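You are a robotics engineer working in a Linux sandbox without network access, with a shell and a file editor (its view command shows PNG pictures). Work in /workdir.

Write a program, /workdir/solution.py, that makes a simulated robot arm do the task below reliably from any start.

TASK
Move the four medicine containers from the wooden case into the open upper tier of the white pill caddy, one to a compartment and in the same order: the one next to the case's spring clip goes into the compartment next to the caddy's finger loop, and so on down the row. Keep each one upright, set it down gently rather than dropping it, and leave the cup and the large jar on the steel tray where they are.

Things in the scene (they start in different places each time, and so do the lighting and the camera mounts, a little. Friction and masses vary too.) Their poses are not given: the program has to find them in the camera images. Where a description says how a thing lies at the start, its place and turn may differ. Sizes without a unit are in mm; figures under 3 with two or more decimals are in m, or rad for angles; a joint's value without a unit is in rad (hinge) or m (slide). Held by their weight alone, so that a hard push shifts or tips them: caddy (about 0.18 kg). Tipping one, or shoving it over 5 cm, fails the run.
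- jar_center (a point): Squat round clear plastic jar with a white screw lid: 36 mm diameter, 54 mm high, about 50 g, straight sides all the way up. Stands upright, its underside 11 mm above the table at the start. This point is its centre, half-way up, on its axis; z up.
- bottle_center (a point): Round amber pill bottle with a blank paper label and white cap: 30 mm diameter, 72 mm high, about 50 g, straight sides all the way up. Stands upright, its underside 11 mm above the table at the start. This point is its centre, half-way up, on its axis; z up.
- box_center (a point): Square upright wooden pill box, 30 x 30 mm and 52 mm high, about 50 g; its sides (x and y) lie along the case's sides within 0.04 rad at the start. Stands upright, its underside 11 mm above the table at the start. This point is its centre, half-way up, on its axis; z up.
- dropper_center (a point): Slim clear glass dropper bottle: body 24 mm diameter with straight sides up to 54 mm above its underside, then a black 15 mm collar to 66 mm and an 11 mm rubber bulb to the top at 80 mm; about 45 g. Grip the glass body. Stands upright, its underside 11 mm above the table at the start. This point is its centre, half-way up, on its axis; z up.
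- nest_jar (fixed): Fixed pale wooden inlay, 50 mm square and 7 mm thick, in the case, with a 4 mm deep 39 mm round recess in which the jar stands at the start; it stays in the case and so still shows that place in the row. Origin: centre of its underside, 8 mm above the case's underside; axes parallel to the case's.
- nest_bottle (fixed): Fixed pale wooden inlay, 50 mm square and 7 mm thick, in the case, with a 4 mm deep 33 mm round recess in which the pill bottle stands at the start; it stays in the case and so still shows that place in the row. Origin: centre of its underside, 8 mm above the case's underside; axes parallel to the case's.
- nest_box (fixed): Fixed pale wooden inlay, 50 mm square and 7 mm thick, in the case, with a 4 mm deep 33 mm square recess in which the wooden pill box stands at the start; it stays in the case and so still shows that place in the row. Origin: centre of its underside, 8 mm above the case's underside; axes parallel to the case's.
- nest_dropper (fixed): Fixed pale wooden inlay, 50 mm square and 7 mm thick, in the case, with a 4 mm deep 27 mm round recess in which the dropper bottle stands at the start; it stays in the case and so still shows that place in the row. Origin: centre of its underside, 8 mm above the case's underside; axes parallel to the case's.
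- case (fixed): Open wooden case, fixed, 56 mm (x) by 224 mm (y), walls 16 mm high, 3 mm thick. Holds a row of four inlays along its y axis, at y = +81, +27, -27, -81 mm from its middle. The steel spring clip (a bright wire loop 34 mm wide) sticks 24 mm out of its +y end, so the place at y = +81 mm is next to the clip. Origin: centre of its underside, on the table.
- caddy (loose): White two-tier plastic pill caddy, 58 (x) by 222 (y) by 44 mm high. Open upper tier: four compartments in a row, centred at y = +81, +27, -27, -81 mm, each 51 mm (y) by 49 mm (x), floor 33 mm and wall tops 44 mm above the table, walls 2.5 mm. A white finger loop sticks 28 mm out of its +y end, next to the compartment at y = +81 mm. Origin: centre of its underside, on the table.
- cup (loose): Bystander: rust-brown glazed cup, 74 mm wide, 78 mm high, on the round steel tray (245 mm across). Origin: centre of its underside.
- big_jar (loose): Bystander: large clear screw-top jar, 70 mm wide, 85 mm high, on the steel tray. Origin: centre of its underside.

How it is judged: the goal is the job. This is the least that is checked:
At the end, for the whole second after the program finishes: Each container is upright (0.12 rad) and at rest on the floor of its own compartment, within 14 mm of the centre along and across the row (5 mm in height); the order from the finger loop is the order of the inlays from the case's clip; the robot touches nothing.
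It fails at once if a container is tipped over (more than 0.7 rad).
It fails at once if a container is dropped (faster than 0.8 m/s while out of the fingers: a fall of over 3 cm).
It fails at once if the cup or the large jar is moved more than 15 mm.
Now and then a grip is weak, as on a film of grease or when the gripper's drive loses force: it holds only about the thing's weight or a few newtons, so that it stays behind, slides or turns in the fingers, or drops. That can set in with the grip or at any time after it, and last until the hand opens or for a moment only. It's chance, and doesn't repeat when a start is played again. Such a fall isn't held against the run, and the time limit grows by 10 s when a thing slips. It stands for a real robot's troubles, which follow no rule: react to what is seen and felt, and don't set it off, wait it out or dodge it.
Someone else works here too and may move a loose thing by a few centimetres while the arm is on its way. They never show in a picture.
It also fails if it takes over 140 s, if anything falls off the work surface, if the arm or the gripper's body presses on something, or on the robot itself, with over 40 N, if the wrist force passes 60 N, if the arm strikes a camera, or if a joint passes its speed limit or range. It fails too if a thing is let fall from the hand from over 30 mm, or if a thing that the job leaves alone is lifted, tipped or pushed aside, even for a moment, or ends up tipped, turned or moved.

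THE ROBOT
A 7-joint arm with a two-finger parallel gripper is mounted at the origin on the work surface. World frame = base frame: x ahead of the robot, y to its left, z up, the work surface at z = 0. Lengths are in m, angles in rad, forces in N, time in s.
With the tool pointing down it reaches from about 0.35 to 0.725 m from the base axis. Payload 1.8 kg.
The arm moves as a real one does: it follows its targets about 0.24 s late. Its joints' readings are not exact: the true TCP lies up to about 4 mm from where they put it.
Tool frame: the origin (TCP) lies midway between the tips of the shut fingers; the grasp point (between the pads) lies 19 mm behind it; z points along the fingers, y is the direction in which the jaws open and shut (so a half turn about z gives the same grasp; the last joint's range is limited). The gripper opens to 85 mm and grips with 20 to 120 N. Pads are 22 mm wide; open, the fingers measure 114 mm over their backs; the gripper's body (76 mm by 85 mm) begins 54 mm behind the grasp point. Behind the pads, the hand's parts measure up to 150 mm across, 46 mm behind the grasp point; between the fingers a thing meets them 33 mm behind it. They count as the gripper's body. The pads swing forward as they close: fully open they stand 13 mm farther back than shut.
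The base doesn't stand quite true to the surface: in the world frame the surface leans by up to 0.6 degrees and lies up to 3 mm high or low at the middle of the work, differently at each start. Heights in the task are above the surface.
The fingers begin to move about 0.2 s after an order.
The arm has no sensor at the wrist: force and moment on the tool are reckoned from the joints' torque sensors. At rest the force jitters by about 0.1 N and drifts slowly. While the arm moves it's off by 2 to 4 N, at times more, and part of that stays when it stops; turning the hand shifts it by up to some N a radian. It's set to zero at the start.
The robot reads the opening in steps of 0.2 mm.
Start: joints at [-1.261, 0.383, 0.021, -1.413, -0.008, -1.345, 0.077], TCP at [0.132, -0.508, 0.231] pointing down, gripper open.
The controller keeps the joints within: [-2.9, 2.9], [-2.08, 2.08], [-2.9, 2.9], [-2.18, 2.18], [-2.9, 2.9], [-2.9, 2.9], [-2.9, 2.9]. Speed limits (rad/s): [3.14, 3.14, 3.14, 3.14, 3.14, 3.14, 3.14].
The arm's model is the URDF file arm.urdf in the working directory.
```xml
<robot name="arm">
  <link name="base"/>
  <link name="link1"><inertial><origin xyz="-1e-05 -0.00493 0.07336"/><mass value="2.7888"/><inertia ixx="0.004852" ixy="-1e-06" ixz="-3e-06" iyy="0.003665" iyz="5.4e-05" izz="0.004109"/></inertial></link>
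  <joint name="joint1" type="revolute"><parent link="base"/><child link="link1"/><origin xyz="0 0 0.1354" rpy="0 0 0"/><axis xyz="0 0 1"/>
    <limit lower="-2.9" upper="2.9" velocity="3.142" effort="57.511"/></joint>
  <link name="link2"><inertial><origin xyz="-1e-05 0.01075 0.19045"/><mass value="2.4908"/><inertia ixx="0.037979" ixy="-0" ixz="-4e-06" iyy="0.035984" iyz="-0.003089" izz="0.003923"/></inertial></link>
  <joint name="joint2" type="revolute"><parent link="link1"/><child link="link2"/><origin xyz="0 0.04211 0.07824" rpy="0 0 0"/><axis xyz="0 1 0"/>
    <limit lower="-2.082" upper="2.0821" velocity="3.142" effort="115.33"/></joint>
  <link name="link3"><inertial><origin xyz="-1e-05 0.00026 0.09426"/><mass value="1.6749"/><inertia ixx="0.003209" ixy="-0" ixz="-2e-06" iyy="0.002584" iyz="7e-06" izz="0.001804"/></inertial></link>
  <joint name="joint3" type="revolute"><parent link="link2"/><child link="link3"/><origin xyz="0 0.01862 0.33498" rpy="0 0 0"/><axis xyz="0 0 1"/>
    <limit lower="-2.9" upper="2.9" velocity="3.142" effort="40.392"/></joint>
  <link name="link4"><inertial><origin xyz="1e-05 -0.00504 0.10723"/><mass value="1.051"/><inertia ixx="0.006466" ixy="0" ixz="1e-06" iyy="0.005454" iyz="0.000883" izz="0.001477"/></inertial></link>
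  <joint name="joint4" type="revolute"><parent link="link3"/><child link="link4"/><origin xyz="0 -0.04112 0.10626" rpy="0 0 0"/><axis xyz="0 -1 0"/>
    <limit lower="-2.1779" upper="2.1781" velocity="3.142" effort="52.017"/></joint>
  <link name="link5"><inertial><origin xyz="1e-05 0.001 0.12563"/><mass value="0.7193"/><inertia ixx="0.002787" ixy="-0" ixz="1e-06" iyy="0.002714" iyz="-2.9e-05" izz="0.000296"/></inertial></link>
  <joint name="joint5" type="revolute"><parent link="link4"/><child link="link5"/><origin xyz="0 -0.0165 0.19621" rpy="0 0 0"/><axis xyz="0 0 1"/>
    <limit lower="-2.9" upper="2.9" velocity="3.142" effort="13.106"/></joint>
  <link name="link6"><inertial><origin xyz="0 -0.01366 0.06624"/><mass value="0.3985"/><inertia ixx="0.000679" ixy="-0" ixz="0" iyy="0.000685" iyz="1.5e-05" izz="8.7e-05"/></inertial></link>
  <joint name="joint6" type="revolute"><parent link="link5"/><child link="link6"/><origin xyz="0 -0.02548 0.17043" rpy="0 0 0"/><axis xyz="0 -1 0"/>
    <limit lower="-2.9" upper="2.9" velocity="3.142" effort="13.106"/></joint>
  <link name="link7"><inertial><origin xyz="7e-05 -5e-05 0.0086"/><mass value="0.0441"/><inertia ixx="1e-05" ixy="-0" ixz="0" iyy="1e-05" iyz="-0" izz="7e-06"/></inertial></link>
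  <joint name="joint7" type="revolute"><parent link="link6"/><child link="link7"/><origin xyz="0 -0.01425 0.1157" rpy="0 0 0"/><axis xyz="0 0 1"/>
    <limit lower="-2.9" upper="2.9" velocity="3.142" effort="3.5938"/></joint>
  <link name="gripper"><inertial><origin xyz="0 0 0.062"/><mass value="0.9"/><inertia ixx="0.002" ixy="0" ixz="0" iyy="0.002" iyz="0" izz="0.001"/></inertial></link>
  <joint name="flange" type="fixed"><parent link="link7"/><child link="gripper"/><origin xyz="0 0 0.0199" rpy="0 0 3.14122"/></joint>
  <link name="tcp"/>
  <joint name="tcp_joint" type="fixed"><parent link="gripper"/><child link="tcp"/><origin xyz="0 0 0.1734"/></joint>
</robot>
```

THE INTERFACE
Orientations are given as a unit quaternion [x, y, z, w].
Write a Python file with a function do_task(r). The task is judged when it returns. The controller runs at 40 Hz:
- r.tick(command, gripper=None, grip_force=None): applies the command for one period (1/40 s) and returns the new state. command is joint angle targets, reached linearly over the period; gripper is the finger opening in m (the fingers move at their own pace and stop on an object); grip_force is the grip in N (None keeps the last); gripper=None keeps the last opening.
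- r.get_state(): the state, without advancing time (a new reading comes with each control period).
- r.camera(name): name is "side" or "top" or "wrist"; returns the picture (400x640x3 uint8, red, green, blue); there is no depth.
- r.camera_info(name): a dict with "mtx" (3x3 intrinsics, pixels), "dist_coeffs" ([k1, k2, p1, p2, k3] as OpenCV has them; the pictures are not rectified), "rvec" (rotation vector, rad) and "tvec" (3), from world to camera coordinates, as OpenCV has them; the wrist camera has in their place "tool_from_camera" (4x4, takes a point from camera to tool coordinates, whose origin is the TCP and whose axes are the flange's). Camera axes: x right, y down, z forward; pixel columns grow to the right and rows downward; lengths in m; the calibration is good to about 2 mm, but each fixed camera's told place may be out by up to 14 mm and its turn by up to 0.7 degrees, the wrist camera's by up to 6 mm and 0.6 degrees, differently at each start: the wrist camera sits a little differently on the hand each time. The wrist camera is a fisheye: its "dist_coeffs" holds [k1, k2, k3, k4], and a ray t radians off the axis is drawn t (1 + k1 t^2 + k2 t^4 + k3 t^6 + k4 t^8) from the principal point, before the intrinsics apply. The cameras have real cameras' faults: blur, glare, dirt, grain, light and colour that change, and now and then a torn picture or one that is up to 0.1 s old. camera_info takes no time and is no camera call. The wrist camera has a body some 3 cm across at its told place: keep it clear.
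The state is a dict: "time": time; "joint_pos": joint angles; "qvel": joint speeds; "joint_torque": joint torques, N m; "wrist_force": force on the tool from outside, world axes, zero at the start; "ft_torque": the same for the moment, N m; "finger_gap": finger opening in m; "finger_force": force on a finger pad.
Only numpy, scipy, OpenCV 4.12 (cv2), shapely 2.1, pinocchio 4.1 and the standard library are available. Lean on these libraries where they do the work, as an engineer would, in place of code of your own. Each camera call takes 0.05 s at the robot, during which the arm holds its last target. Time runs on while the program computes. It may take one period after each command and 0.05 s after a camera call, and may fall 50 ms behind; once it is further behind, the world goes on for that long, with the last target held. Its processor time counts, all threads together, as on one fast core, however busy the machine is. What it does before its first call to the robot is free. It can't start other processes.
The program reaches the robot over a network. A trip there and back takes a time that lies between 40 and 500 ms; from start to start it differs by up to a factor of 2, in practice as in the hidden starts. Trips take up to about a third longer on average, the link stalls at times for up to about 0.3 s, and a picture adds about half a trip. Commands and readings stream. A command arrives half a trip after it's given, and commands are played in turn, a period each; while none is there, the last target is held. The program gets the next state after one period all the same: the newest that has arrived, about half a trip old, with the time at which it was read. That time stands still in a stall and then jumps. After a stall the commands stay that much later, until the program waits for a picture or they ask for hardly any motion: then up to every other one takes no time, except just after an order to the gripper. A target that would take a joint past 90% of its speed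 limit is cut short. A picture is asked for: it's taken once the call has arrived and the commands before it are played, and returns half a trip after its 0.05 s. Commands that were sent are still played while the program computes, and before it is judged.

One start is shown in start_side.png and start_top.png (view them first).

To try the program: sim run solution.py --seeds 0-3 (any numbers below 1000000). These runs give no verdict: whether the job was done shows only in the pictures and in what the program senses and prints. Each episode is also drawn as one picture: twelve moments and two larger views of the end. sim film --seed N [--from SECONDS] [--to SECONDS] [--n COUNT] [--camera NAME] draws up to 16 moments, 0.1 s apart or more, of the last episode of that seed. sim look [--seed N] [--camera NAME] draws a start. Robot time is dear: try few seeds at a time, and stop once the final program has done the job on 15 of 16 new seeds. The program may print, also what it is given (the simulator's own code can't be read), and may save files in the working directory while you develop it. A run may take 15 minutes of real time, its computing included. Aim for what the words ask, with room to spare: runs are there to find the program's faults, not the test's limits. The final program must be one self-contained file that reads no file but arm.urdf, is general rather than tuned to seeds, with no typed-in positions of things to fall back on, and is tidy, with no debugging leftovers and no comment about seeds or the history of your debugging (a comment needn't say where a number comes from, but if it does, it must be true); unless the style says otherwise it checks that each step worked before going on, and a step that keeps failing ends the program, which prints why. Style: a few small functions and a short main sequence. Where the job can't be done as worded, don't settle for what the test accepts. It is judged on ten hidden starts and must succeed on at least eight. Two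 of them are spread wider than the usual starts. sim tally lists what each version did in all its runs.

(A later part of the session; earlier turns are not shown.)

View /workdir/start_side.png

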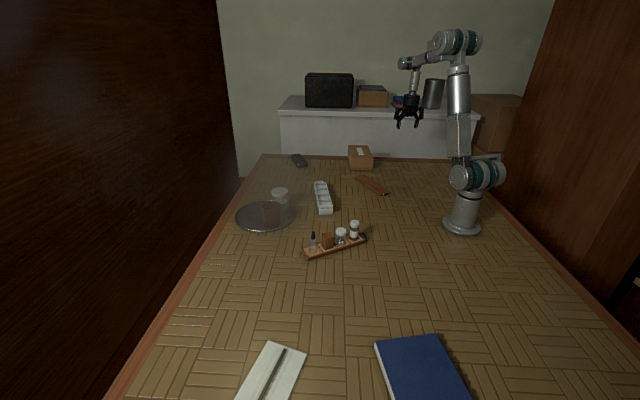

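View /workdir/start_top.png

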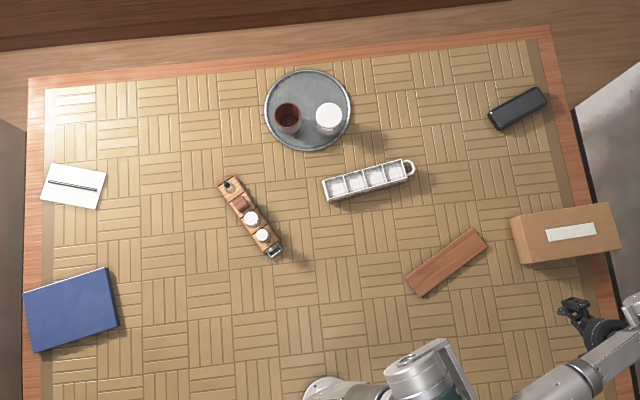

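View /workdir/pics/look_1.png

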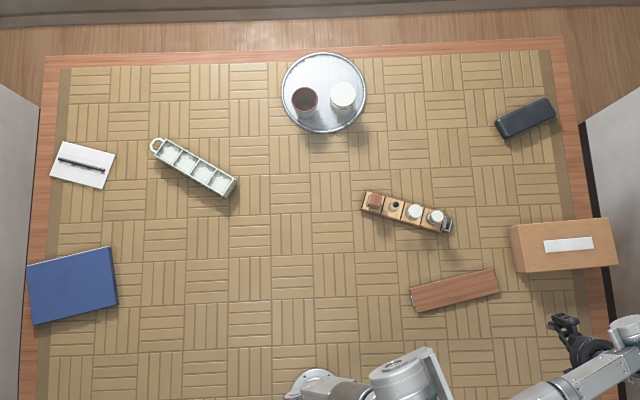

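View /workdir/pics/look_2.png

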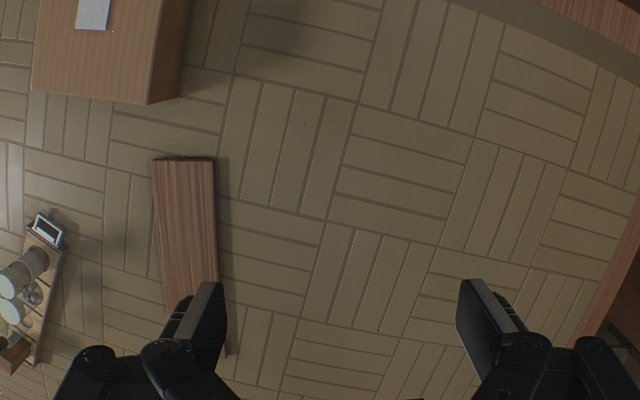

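```bash
cd /workdir; mkdir -p dev data; for s in $(seq 2 25); do p=$(sim look --seed $s --camera top | awk '{print $2}'); cp $p data/look_top_$s.png; done
python3 -c "
import cv2,numpy as np
for k in range(2):
    im=[cv2.imread(f'data/look_top_{s}.png') for s in range(2+12*k,14+12*k)]
    cv2.imwrite(f'dev/m{k}.png',np.vstack([np.hstack(im[i*3:i*3+3]) for i in range(4)]))
"
cat > dev/p0.py <<E
import numpy as np
def do_task(r):
    np.set_printoptions(precision=4,suppress=True)
    print(r.get_state())
    for n in ['side','top','wrist']: print(n,r.camera_info(n))
E
sim run dev/p0.py --seeds 1
```

View /workdir/dev/m0.png

View /workdir/dev/m1.png

```text
seed 1: ran (1.3 s)
  peaks (forces smoothed over 0.04 s; joint_speed as a share of its limit): {'wrist_N': 0.22, 'joint_speed': 0.01}
  printed:
    {'time': 0.0, 'joint_pos': array([-1.2633,  0.3833,  0.0256, -1.4138,  0.0032, -1.3431,  0.0759]), 'qvel': array([-0.0009, -0.0004,  0.    ,  0.001 , -0.0161,  0.0007,  0.0003]), 'joint_torque': array([  0.0283, -22.3071,  -0.7029,  10.8641,  -0.3283,  -0.056 ,
             0.033 ]), 'wrist_force': array([0., 0., 0.]), 'ft_torque': array([ 0.0024, -0.0055,  0.0016]), 'finger_force': 0.0, 'finger_gap': 0.085405}
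    side {'mtx': array([[291.7278,   0.    , 318.5   ],
           [  0.    , 291.7278, 200.0944],
           [  0.    ,   0.    ,   1.    ]]), 'dist_coeffs': array([0., 0., 0., 0., 0.]), 'rvec': array([ 0.0645, -2.6697,  1.5888]), 'tvec': array([0.5581, 0.0741, 1.1288])}
    top {'mtx': array([[479.2,   0. , 321.4],
           [  0. , 479.2, 170.7],
           [  0. ,   0. ,   1. ]]), 'dist_coeffs': array([ 0.16, -0.22,  0.  ,  0.  ,  0.  ]), 'rvec': array([ 2.0662, -2.1499,  0.2075]), 'tvec': array([0.0082, 0.5548, 1.2184])}
    wrist {'mtx': array([[419.3,   0. , 319.5],
           [  0. , 419. , 199.5],
           [  0. ,   0. ,   1. ]]), 'dist_coeffs': array([-0.012,  0.   ,  0.   ,  0.   ]), 'tool_from_camera': array([[-0.0006, -0.9525, -0.3044,  0.0783],
           [ 1.    , -0.0004, -0.0005, -0.0125],
           [ 0.0004, -0.3044,  0.9525, -0.142 ],
           [ 0.    ,  0.    ,  0.    ,  1.    ]])}
1 run
```

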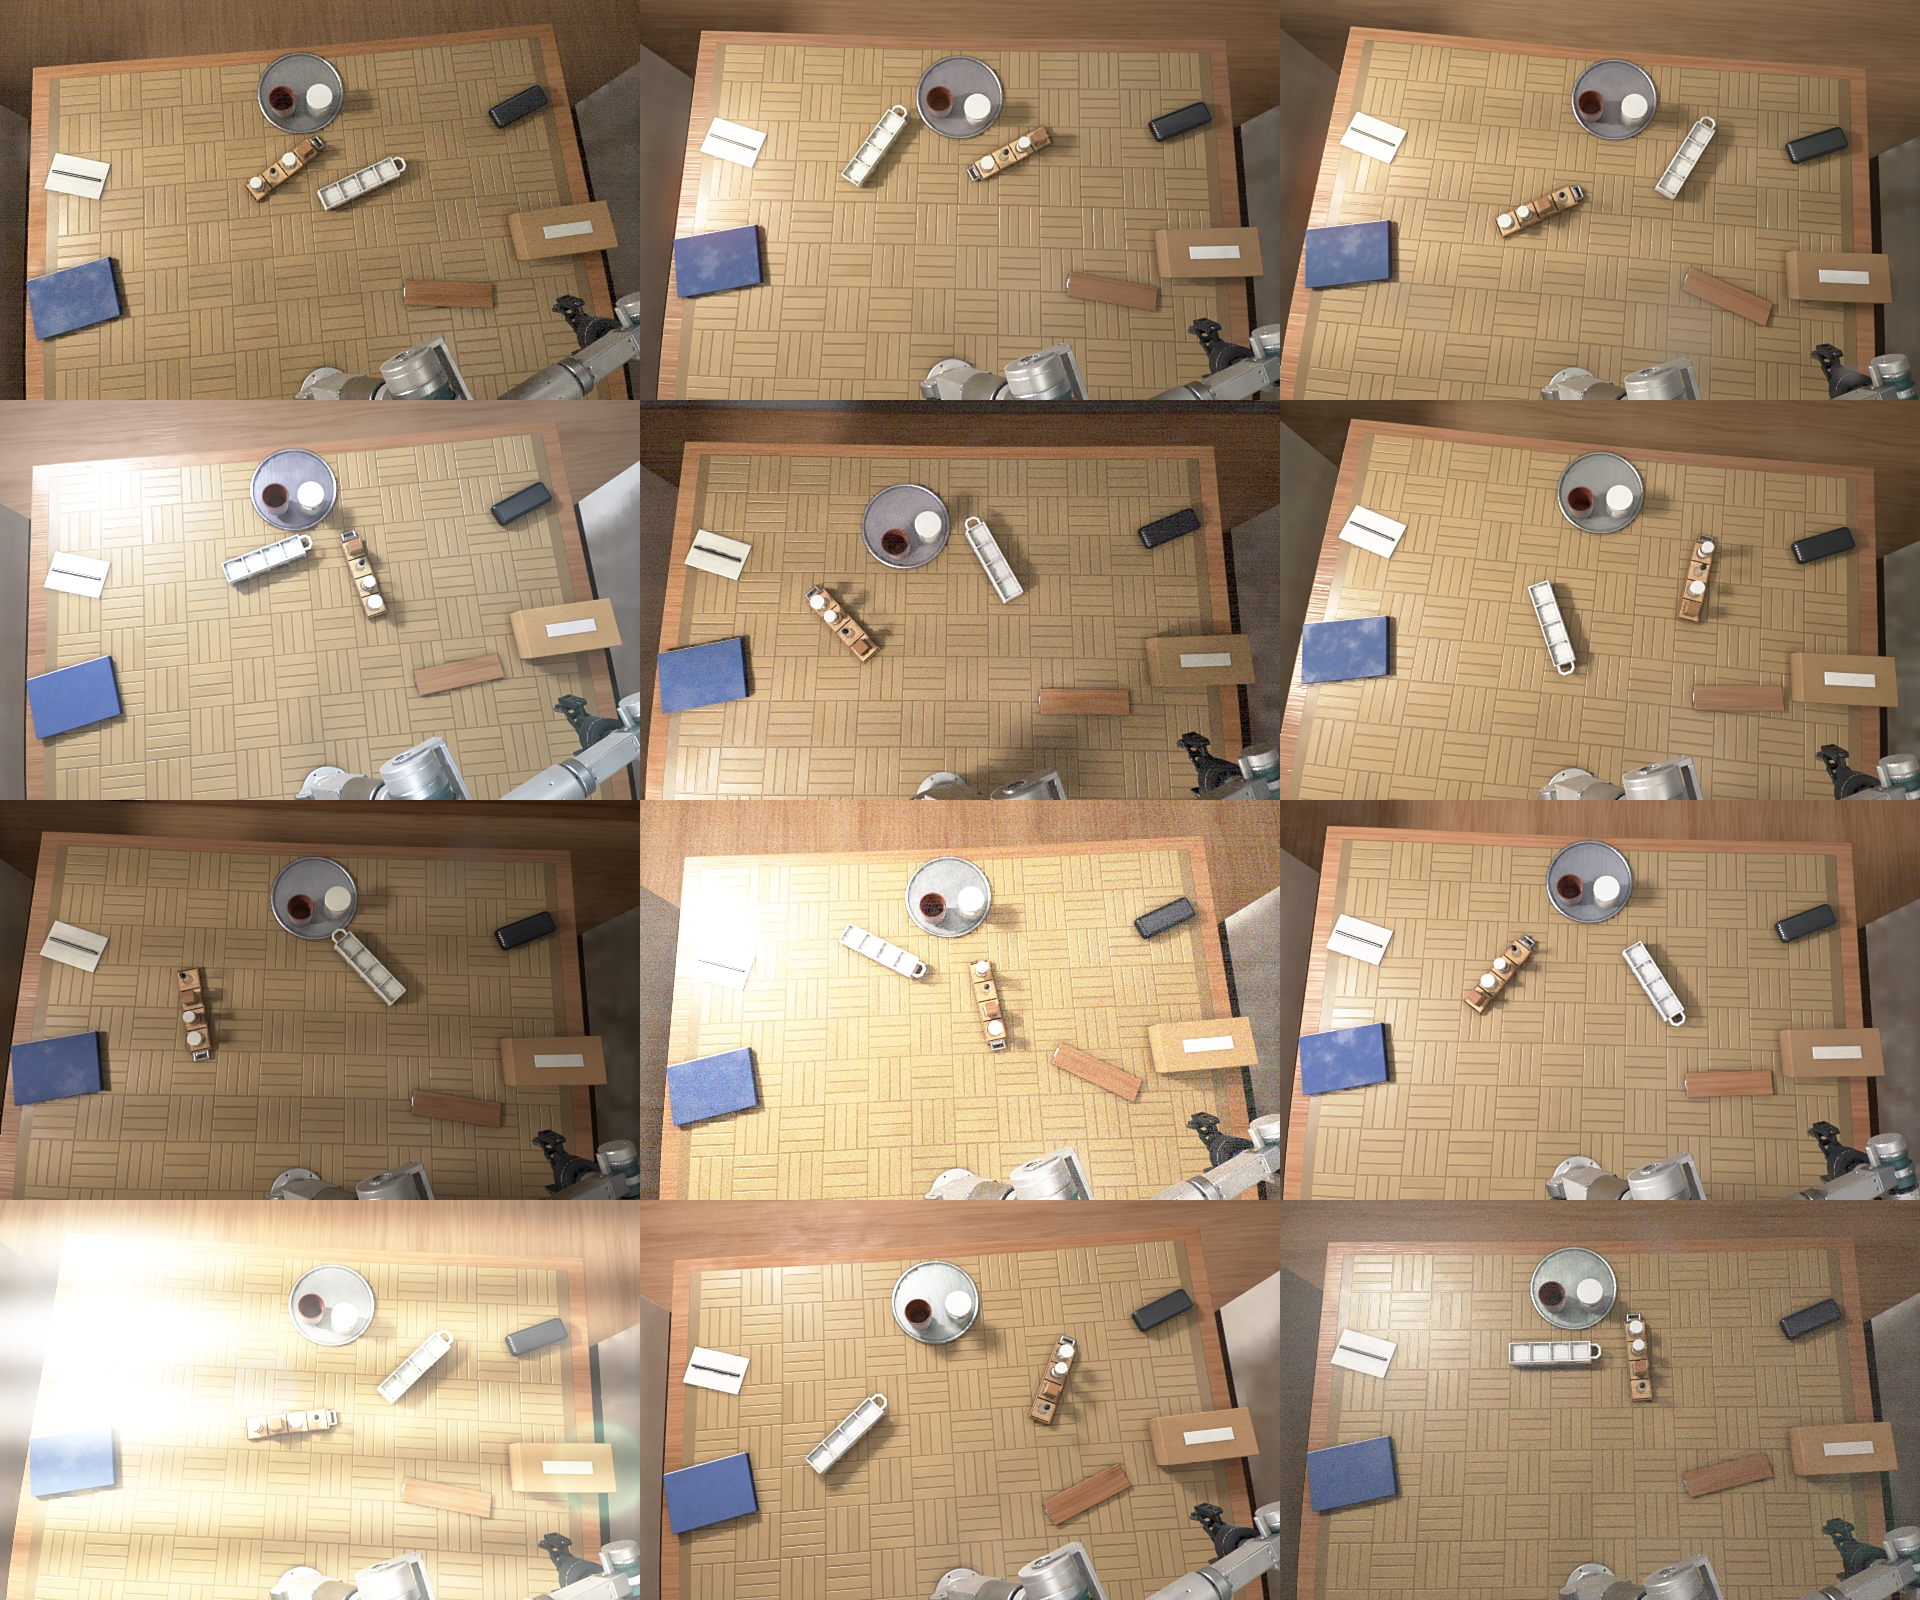

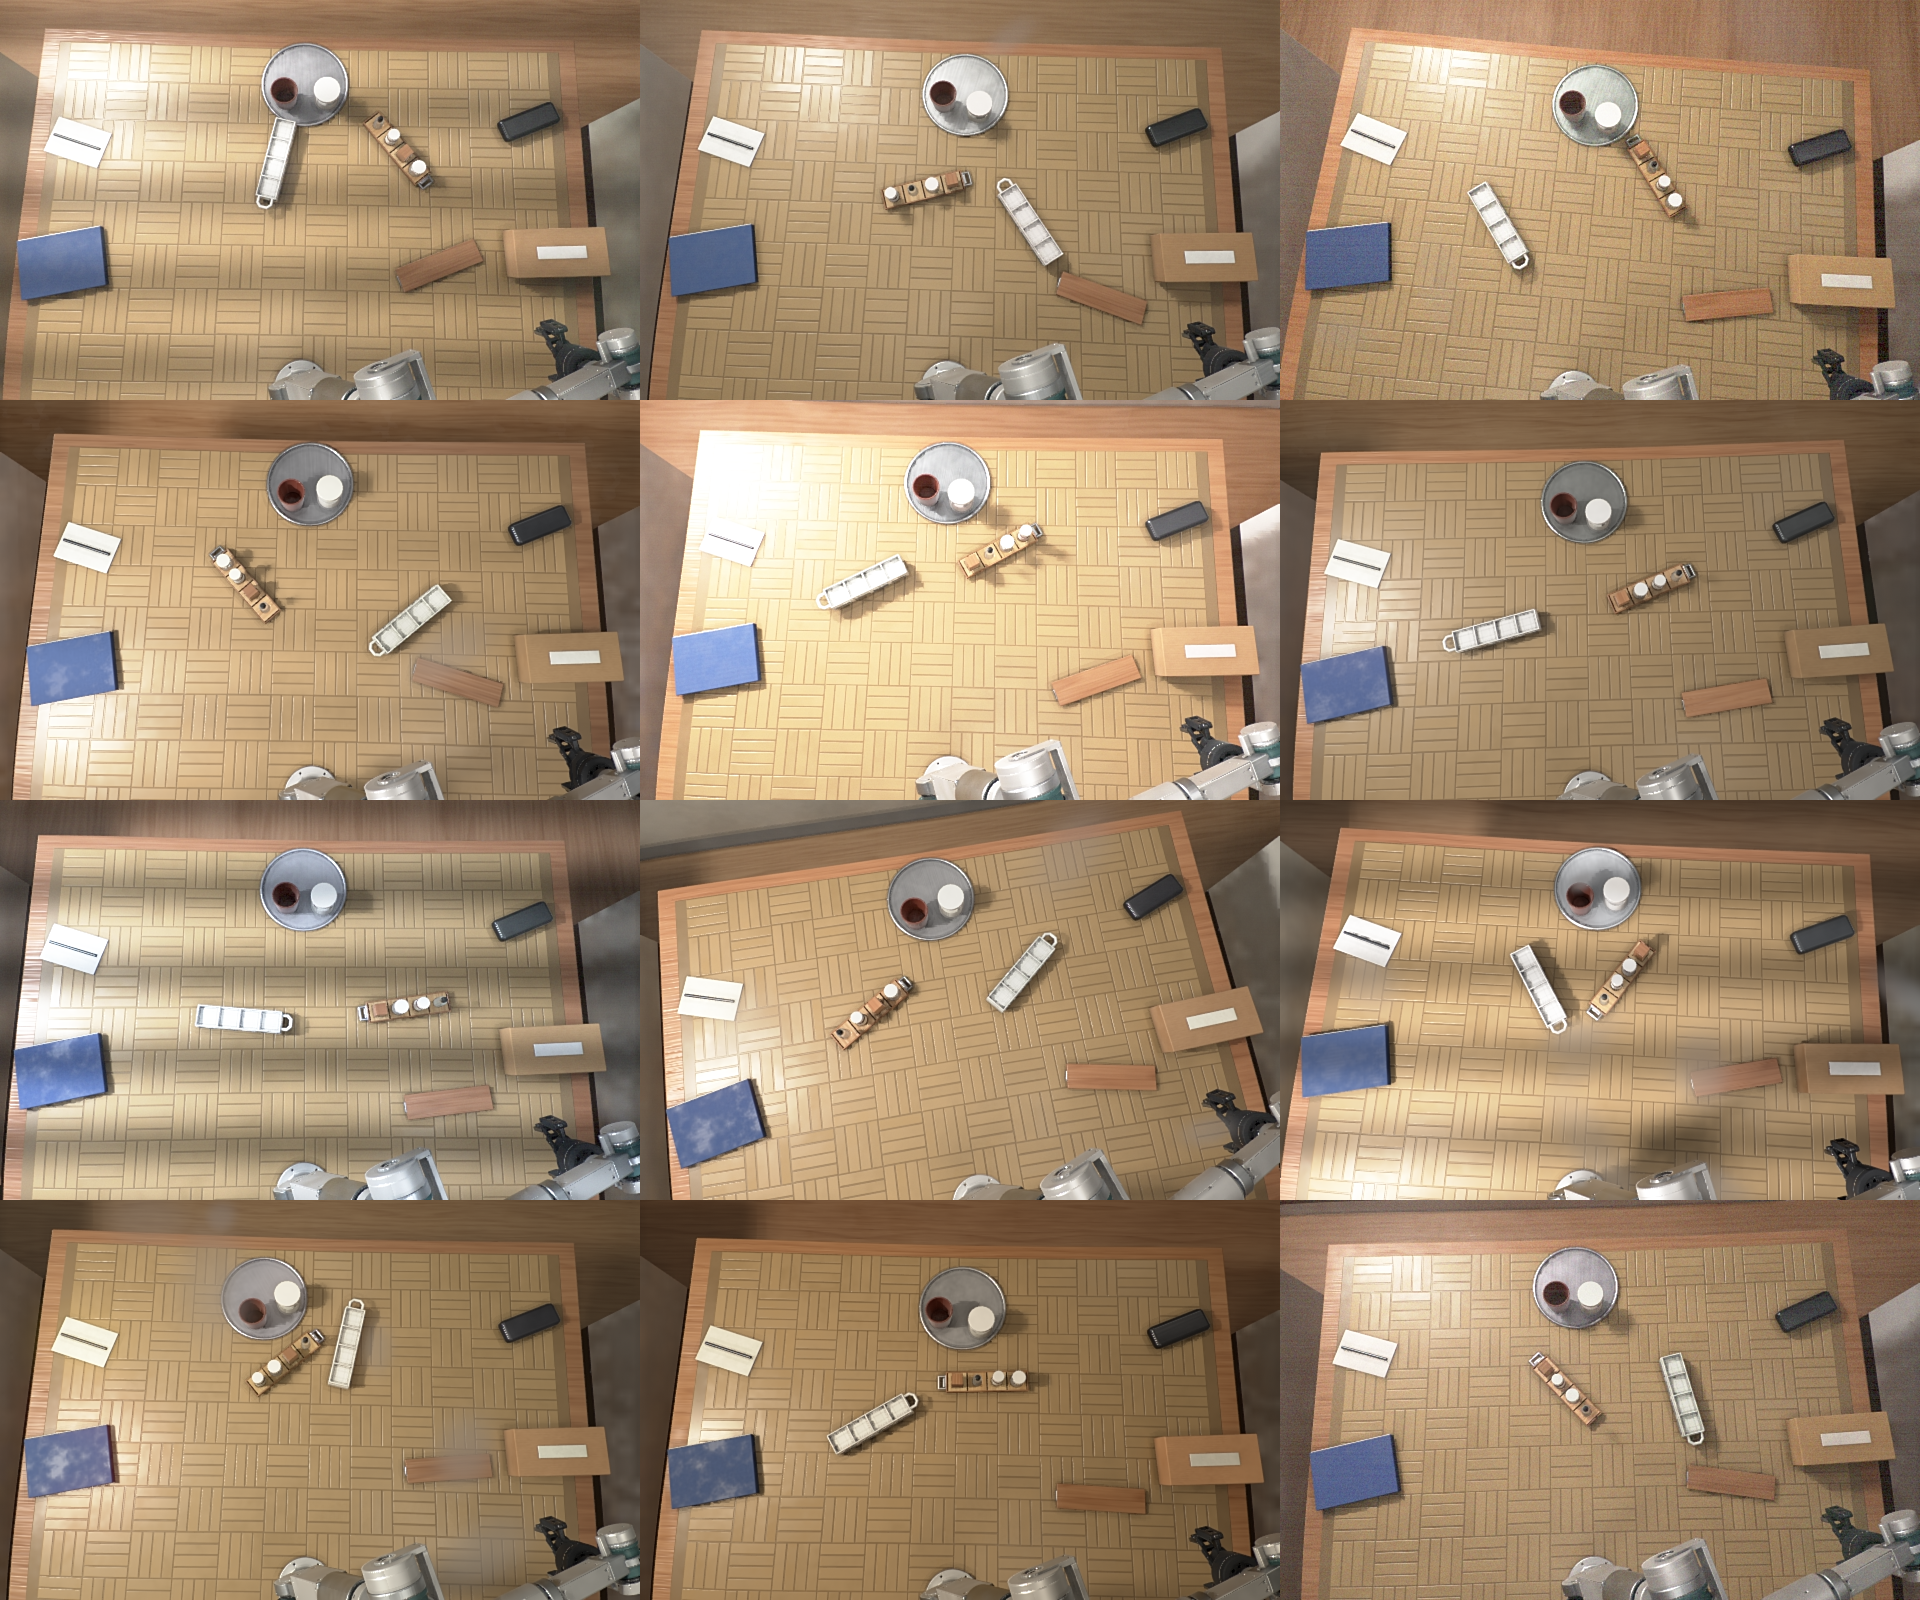

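```bash
cd /workdir; cat > dev/p1.py <<'E'
import numpy as np, pinocchio as pin, pickle, cv2
from scipy.spatial.transform import Rotation as Ro
M=pin.buildModelFromUrdf('arm.urdf'); D=M.createData(); F=M.getFrameId('tcp')
def fk(q):
    pin.framesForwardKinematics(M,D,np.asarray(q)); return D.oMf[F].homogeneous.copy()
def down(y): return Ro.from_euler('z',y).as_matrix()@np.diag([1,-1,-1.])
def ik(p,y,q):
    q=q.copy(); R=down(y)
    for i in range(30):
        T=fk(q); e=np.r_[p-T[:3,3],pin.log3(R@T[:3,:3].T)]
        if abs(e).max()<1e-6: break
        J=pin.computeFrameJacobian(M,D,q,F,pin.LOCAL_WORLD_ALIGNED); J[:,2]=0
        q+=J.T@np.linalg.solve(J@J.T+1e-5*np.eye(6),e)
    return q
def do_task(r):
    s=r.get_state(); q=s['joint_pos'].copy(); T=fk(q); cur=np.r_[T[:3,3],np.arctan2(T[1,0],T[0,0])]
    print(cur)
    log=[];pics=[]
    def snap(n):
        t=r.get_state()['time'];im=r.camera(n); s=r.get_state(); pics.append((n,im,r.camera_info(n),s,fk(s['joint_pos']))); print(n,t,s['time'])
    def go(g,T,gr=None):
        nonlocal q,cur
        g=np.array(g);n=int(T*40)
        for i in range(1,n+41):
            u=min(i/n,1);u=u**3*(10-15*u+6*u*u);c=cur+(g-cur)*u
            q=ik(c[:3],c[3],q); s=r.tick(q,gr); log.append((c,q,s,fk(s['joint_pos'])))
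        cur=g; print(q.round(2))
    snap('top');snap('side')
    y0=cur[3]+1.26
    go([.52,0,.33,y0],2.5);snap('wrist')
    for g in [[.46,-.21,.16,y0-.3],[.46,-.21,.16,y0+1.27],[.46,-.21,.11,y0+1.27],[.57,.33,.17,y0+1.0],[.57,.33,.17,y0-.6],[.57,.33,.11,y0+1.0]]:
        go(g,2);snap('wrist')
    go(cur,.5,.06);snap('wrist');go(cur,.5,.03);snap('wrist');go(cur,.5,.0);snap('wrist')
    pickle.dump((log,pics),open('data/p1.pkl','wb'))
E
sim run dev/p1.py --seeds 1; python3 -c "
import pickle,cv2,numpy as np
log,pics=pickle.load(open('data/p1.pkl','rb'))
im=[p[1][...,::-1] for p in pics]
cv2.imwrite('dev/m0.png',np.vstack([np.hstack(im[i*3:i*3+3]) for i in range(4)]))"
```

View /workdir/dev/m0.png

```text
seed 1: ran (30.47 s)
  peaks (forces smoothed over 0.04 s; joint_speed as a share of its limit): {'wrist_N': 1.27, 'joint_speed': 0.47}
  printed:
    [ 0.13658501 -0.50729291  0.23057655 -1.3157531 ]
    top 0.0 0.1917
    side 0.1917 0.45
    [ 0.05  0.35  0.03 -1.19 -0.01 -1.6   0.13]
    wrist 3.95 4.2167
    [-0.37  0.39  0.03 -1.61 -0.01 -1.14  0.01]
    wrist 7.2167 7.4833
    [-0.37  0.39  0.03 -1.61 -0.01 -1.14 -1.56]
    wrist 10.4833 10.75
    [-0.37  0.45  0.03 -1.68 -0.01 -1.02 -1.56]
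    wrist 13.75 14.0167
    [ 0.57  0.73  0.03 -1.01 -0.02 -1.4  -0.35]
    wrist 17.0167 17.275
    [ 0.57  0.73  0.03 -1.01 -0.02 -1.4   1.25]
    wrist 20.275 20.5417
    [ 0.57  0.77  0.03 -1.11 -0.02 -1.26 -0.35]
    wrist 23.5417 23.8083
    [ 0.57  0.77  0.03 -1.11 -0.02 -1.26 -0.35]
    wrist 25.3083 25.575
    [ 0.57  0.77  0.03 -1.11 -0.02 -1.26 -0.35]
    wrist 27.075 27.3417
    [ 0.57  0.77  0.03 -1.11 -0.02 -1.26 -0.35]
    wrist 28.8417 29.1083
seed 1 drawn, picture: /workdir/pics/film_2_1.png
1 run
```

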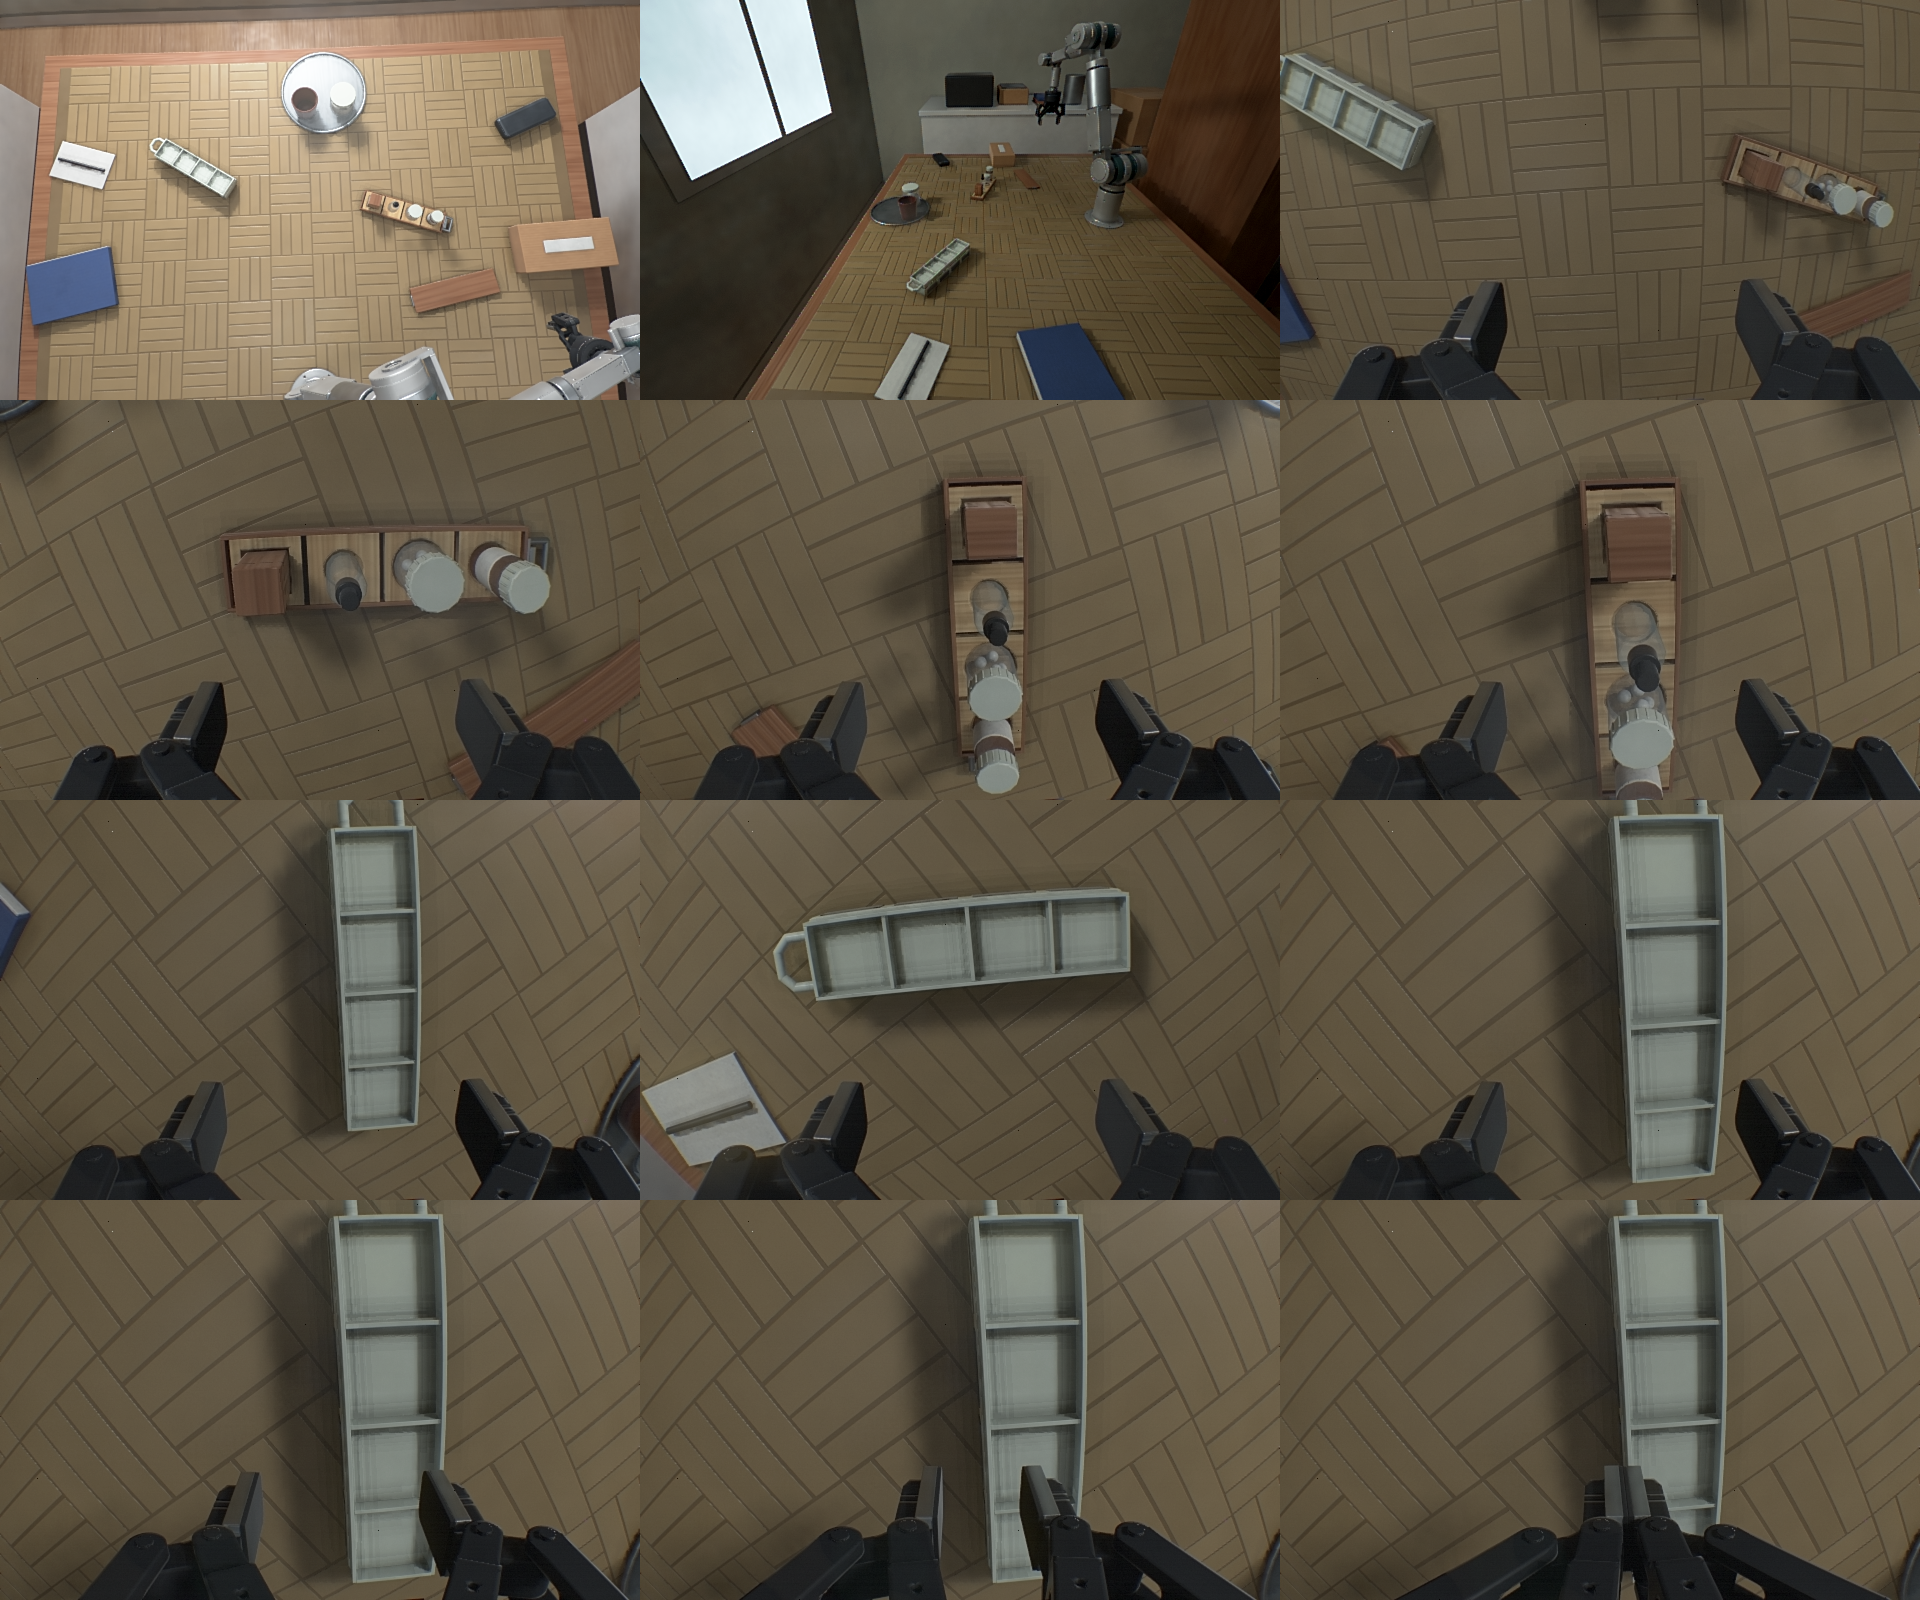

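```bash
cd /workdir; python3 -c "
import pickle,cv2,numpy as np
np.set_printoptions(precision=2,suppress=True,linewidth=200)
log,pics=pickle.load(open('data/p1.pkl','rb'))
im=[p[1][...,::-1] for p in pics]
z=lambda a:cv2.resize(cv2.convertScaleAbs(a,alpha=1.5),None,fx=4,fy=4,interpolation=cv2.INTER_CUBIC)
cv2.imwrite('dev/m0.png',np.vstack([z(im[3][100:240,190:590]),z(im[7][70:220,120:520])]))
for c,q,s,T in log[260:660:6]: print('%.2f'%s['time'],(T[:3,3]-c[:3])*1e3,(s['joint_pos']-q)*1e3,s['wrist_force'])
for c,q,s,T in log[-180::5]: print('%.2f'%s['time'],s['finger_gap'],s['finger_force'],s['wrist_force'])
"
```

View /workdir/dev/m0.png

```text
7.51 [-0.    0.01 -0.  ] [-0.02  0.    0.    0.01  0.06 -0.02  0.04] [1.31 5.34 0.57]
7.66 [-0.01  0.    0.  ] [-0.01 -0.01 -0.01 -0.    0.04 -0.01  9.17] [1.26 5.38 0.61]
7.81 [-0.01  0.01 -0.  ] [-0.02  0.   -0.01 -0.    0.06 -0.02 51.6 ] [1.46 5.38 0.52]
7.96 [ 0.01  0.   -0.  ] [ -0.02   0.01   0.     0.02   0.05   0.   133.92] [1.67 4.94 0.65]
8.11 [ 0.01  0.02 -0.01] [ -0.01   0.01   0.     0.01   0.08  -0.   241.28] [1.84 5.09 1.24]
8.26 [0.   0.   0.01] [ -0.01  -0.01  -0.02   0.01   0.07  -0.   351.88] [1.43 5.61 1.14]
8.41 [-0.01  0.02 -0.01] [  0.     0.01  -0.01  -0.01   0.07  -0.03 445.06] [1.47 5.8  1.12]
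8.56 [ 0.   -0.01  0.01] [ -0.03  -0.01  -0.     0.02   0.05  -0.01 504.61] [0.94 6.01 1.41]
8.71 [-0.    0.01  0.  ] [ -0.02  -0.01  -0.01   0.     0.06  -0.01 520.03] [0.79 6.22 1.23]
8.86 [-0.  0. -0.] [ -0.03   0.    -0.01   0.     0.08  -0.   487.63] [0.21 7.23 2.21]
9.01 [ 0.01  0.01 -0.01] [ -0.03   0.01   0.02   0.01   0.07   0.   417.42] [0.31 7.69 0.02]
9.16 [-0.01  0.01 -0.01] [ -0.02   0.    -0.    -0.01   0.07  -0.01 317.81] [0.04 6.2  1.64]
9.31 [ 0.01  0.01 -0.  ] [ -0.01   0.     0.01   0.     0.04  -0.   204.89] [-1.03  8.76  0.74]
9.46 [-0.    0.01  0.  ] [ -0.02  -0.01  -0.01  -0.     0.07   0.   102.47] [-1.13  7.81  0.65]
9.61 [ 0.   -0.   -0.01] [-0.01  0.02 -0.01  0.01  0.04  0.01 36.77] [-1.31  8.26  1.44]
9.76 [-0. -0. -0.] [-0.03  0.01 -0.01  0.01  0.05 -0.01 10.34] [-1.38  8.36  1.79]
9.91 [ 0. -0. -0.] [-0.03  0.01 -0.    0.01  0.06 -0.    2.15] [-1.99  8.19  1.61]
10.06 [ 0.01 -0.    0.01] [-0.02 -0.02 -0.01  0.02  0.05  0.    0.08] [-1.95  8.12  1.5 ]
10.21 [0.01 0.   0.01] [-0.02 -0.01 -0.01  0.02  0.07  0.01 -0.26] [-1.9   8.11  1.57]
10.36 [ 0.    0.01 -0.  ] [ 0.   -0.   -0.02 -0.    0.06  0.01 -0.26] [-1.9   8.09  1.51]
10.78 [0.01 0.01 0.01] [-0.01 -0.01 -0.01  0.01  0.07  0.01 -0.25] [-1.8   8.01  1.49]
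10.93 [0.01 0.01 0.29] [-0.01 -0.27  0.01  0.46  0.06 -0.72 -0.27] [-1.79  8.01  1.55]
11.07 [0.01 0.01 1.65] [-0.01 -1.55  0.    2.62  0.13 -4.17 -0.31] [-1.74  8.06  1.54]
11.22 [ 0.18 -0.08  4.49] [  0.01  -4.27   0.01   7.01   0.07 -10.63  -0.41] [-1.85  7.77  1.76]
11.38 [-0.    0.05  7.64] [  0.    -7.37   0.02  11.85   0.42 -19.27  -0.54] [-1.42  7.65  1.61]
11.53 [ 0.03  0.07 11.15] [ -0.01 -10.97   0.01  17.07   0.69 -28.04  -0.74] [-1.23  7.03  1.81]
11.68 [ 0.04  0.1  14.08] [ -0.04 -14.22   0.03  21.12   0.93 -35.35  -0.67] [-1.4   6.68  1.26]
11.82 [ 0.06  0.1  15.96] [ -0.06 -16.59   0.01  23.39   1.13 -39.95  -0.68] [-1.97  6.45  0.92]
11.97 [ 0.05  0.12 16.45] [ -0.09 -17.63   0.    23.5    1.31 -41.18  -0.68] [-1.38  5.96  1.11]
12.12 [ 0.01 -0.02 15.54] [ -0.09 -17.11   0.01  21.64   0.76 -38.83  -0.64] [-1.22  5.82  1.17]
12.28 [-0.   -0.06 13.33] [ -0.1  -15.02   0.01  18.14   0.56 -33.27  -0.57] [-1.61  6.4   1.39]
12.43 [-0.01 -0.04 10.16] [ -0.1  -11.68   0.03  13.56   0.47 -25.36  -0.44] [-1.87  6.3   2.06]
12.57 [-0.01 -0.    6.56] [ -0.1   -7.64   0.04   8.66   0.4  -16.43  -0.28] [-2.12  7.03  2.76]
12.72 [ 0.01 -0.01  3.35] [-0.11 -3.92  0.06  4.42  0.25 -8.38 -0.13] [-2.45  7.33  2.95]
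12.88 [-0.   -0.02  1.3 ] [-0.1  -1.53  0.05  1.7   0.09 -3.24 -0.06] [-2.48  7.51  2.66]
13.03 [ 0.01 -0.04  0.43] [-0.11 -0.51  0.06  0.55 -0.01 -1.   -0.  ] [-2.35  7.23  2.75]
13.18 [ 0.01 -0.05  0.15] [-0.1  -0.17  0.05  0.19 -0.05 -0.28 -0.02] [-2.37  7.16  2.65]
13.32 [-0.01 -0.07  0.06] [-0.11 -0.07  0.02  0.06 -0.08 -0.06 -0.01] [-2.25  7.28  2.71]
13.47 [ 0.   -0.06  0.03] [-0.09 -0.04  0.05  0.04 -0.1  -0.01 -0.02] [-2.29  7.29  2.85]
13.62 [-0.02 -0.06  0.01] [-0.11 -0.01  0.04  0.   -0.09 -0.01 -0.01] [-2.12  7.31  2.77]
14.04 [-0.01 -0.03  0.01] [-0.11 -0.01  0.05  0.01 -0.01 -0.01 -0.04] [-2.16  7.42  2.57]
14.19 [-0.64 -3.18 -0.35] [-6.4   1.82  0.06  1.81 -0.06  0.02 -7.88] [-2.16  7.46  2.57]
14.34 [ -3.65 -17.93  -1.99] [-35.99   9.77   0.05   9.33  -0.31   0.44 -44.38] [-2.29  7.46  2.53]
14.49 [-10.03 -47.48  -5.89] [ -95.53   23.76   -0.16   18.94   -2.13    3.46 -116.24] [-2.63  6.75  1.98]
14.64 [-17.61 -84.56 -11.4 ] [-172.47   34.51   -0.21   18.06   -3.04   12.86 -211.11] [-2.31  6.74  0.96]
14.79 [ -24.2  -122.72  -15.15] [-250.96   26.36   -0.25   -6.93   -3.5    32.09 -307.38] [-1.65  5.38  0.  ]
14.94 [ -29.71 -154.54  -18.56] [-311.1    -2.85   -0.24  -62.93   -2.69   59.   -381.  ] [-3.24  6.37  0.1 ]
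15.09 [ -36.51 -174.34  -22.78] [-336.01  -49.26   -0.16 -148.24   -0.22   88.81 -412.92] [-1.67  4.32  0.18]
15.24 [ -36.69 -181.12  -21.14] [-321.47 -104.45   -0.13 -231.54    0.34  119.83 -396.97] [-0.99  6.6  -1.82]
15.39 [ -33.8  -171.56  -19.68] [-276.17 -143.62    0.03 -294.34    2.96  144.38 -345.76] [-1.12  6.05 -0.33]
15.54 [ -28.3  -146.66  -16.97] [-213.48 -158.08    0.11 -316.5     4.49  154.18 -272.42] [-1.1   6.43 -1.4 ]
15.69 [ -22.73 -107.28  -13.37] [-144.83 -143.86    1.31 -287.11    9.79  141.69 -190.95] [-1.86  7.82 -0.59]
15.84 [-15.75 -68.55  -9.15] [ -86.16 -105.41    1.31 -211.92    6.54  104.81 -113.62] [-2.02  6.73 -1.1 ]
15.99 [ -9.99 -32.91  -5.54] [ -39.17  -58.34    1.31 -119.61    4.99   59.21  -50.47] [-2.3   6.1  -0.06]
16.14 [ -6.68 -10.    -3.33] [-11.   -24.45   1.31 -52.82   4.92  26.   -11.93] [-1.28  5.13  0.17]
16.29 [-3.93 -1.41 -1.6 ] [ -0.68  -8.62   1.25 -19.66   2.21   9.18  -0.5 ] [-2.03  6.36  0.33]
16.44 [-1.65  0.08 -0.58] [ 0.18 -2.92  1.16 -6.65  0.71  2.99  1.71] [-2.24  5.9   0.21]
16.59 [-0.76  0.4  -0.24] [ 0.16 -1.    1.13 -2.3   0.17  0.98  1.76] [-2.35  6.06  0.23]
16.74 [-0.45  0.51 -0.13] [ 0.14 -0.35  1.1  -0.81  0.02  0.35  1.76] [-2.53  6.13  0.5 ]
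16.89 [-0.32  0.45 -0.11] [ 0.17 -0.09  0.73 -0.33  0.21  0.13  1.22] [-2.59  6.11  0.35]
17.30 [-0.09  0.15 -0.01] [ 0.16 -0.01  0.19 -0.03 -0.1   0.    0.2 ] [-2.78  6.56  0.54]
17.45 [-0.12  0.21 -0.01] [ 0.19 -0.02  0.19 -0.05  0.05  0.03 -9.22] [-2.62  6.65  0.51]
17.60 [-0.01 -0.01  0.  ] [  0.16  -0.02  -0.12  -0.05  -0.14   0.01 -52.91] [-2.46  6.61  0.54]
17.75 [-0.02  0.02 -0.  ] [   0.18   -0.     -0.18   -0.03    0.      0.03 -137.26] [-2.42  7.1   0.37]
17.90 [ 0.01 -0.04  0.02] [   0.16   -0.02   -0.2    -0.03   -0.11    0.01 -246.33] [-1.98  7.35  0.76]
18.05 [ 0.02 -0.07  0.02] [   0.16   -0.02   -0.21   -0.05   -0.24    0.01 -359.11] [-2.07  7.29  0.13]
18.20 [ 0.02 -0.04  0.02] [   0.17   -0.01   -0.19   -0.02   -0.18    0.02 -454.15] [-0.49  5.61  0.95]
23.83 0.085405 0.0 [-0.09  8.68  2.25]
23.96 0.085405 0.0 [-0.05  8.75  2.1 ]
24.08 0.085405 0.0 [-0.09  8.78  2.12]
24.21 0.07874 0.0 [-0.18  8.74  2.18]
24.33 0.061535 0.0 [-0.17  8.81  2.06]
24.46 0.059985 0.0 [-0.33  8.79  2.05]
24.58 0.059985 0.0 [-0.13  8.83  1.9 ]
24.71 0.059985 0.0 [-0.22  8.83  1.91]
24.83 0.059985 0.0 [-0.23  8.84  1.96]
24.96 0.059985 0.0 [-0.04  8.88  2.03]
25.08 0.059985 0.0 [-0.01  8.84  1.99]
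25.21 0.059985 0.0 [-0.09  8.81  2.11]
25.60 0.059985 0.0 [-0.08  8.9   2.08]
25.73 0.059985 0.0 [-0.01  8.91  2.06]
25.85 0.059985 0.0 [0.05 8.93 1.98]
25.98 0.05301 0.0 [0.06 8.86 1.85]
26.10 0.034255 0.0 [0.04 8.68 1.84]
26.23 0.03007 0.0 [-0.02  8.81  1.86]
26.35 0.03007 0.0 [0.09 8.66 1.85]
26.48 0.03007 0.0 [0.03 8.71 1.78]
26.60 0.03007 0.0 [0.02 8.64 1.75]
26.73 0.03007 0.0 [0.03 8.6  1.75]
26.85 0.03007 0.0 [0.03 8.58 1.86]
26.98 0.03007 0.0 [0.01 8.55 1.71]
27.37 0.03007 0.0 [0.01 8.5  1.68]
27.49 0.03007 0.0 [-0.06  8.53  1.63]
27.62 0.03007 0.0 [0.03 8.47 1.67]
27.74 0.02294 0.0 [-0.06  8.48  1.78]
27.87 0.004185 0.0 [-0.02  8.59  1.61]
27.99 0.0 0.0 [0.05 8.65 1.66]
28.12 0.0 0.0 [0.06 8.56 1.67]
28.24 0.0 0.0 [0.07 8.52 1.58]
28.37 0.0 0.0 [0.17 8.46 1.56]
28.49 0.0 0.0 [0.12 8.39 1.63]
28.62 0.0 0.0 [0.17 8.49 1.59]
28.74 0.0 0.0 [0.13 8.51 1.57]
```

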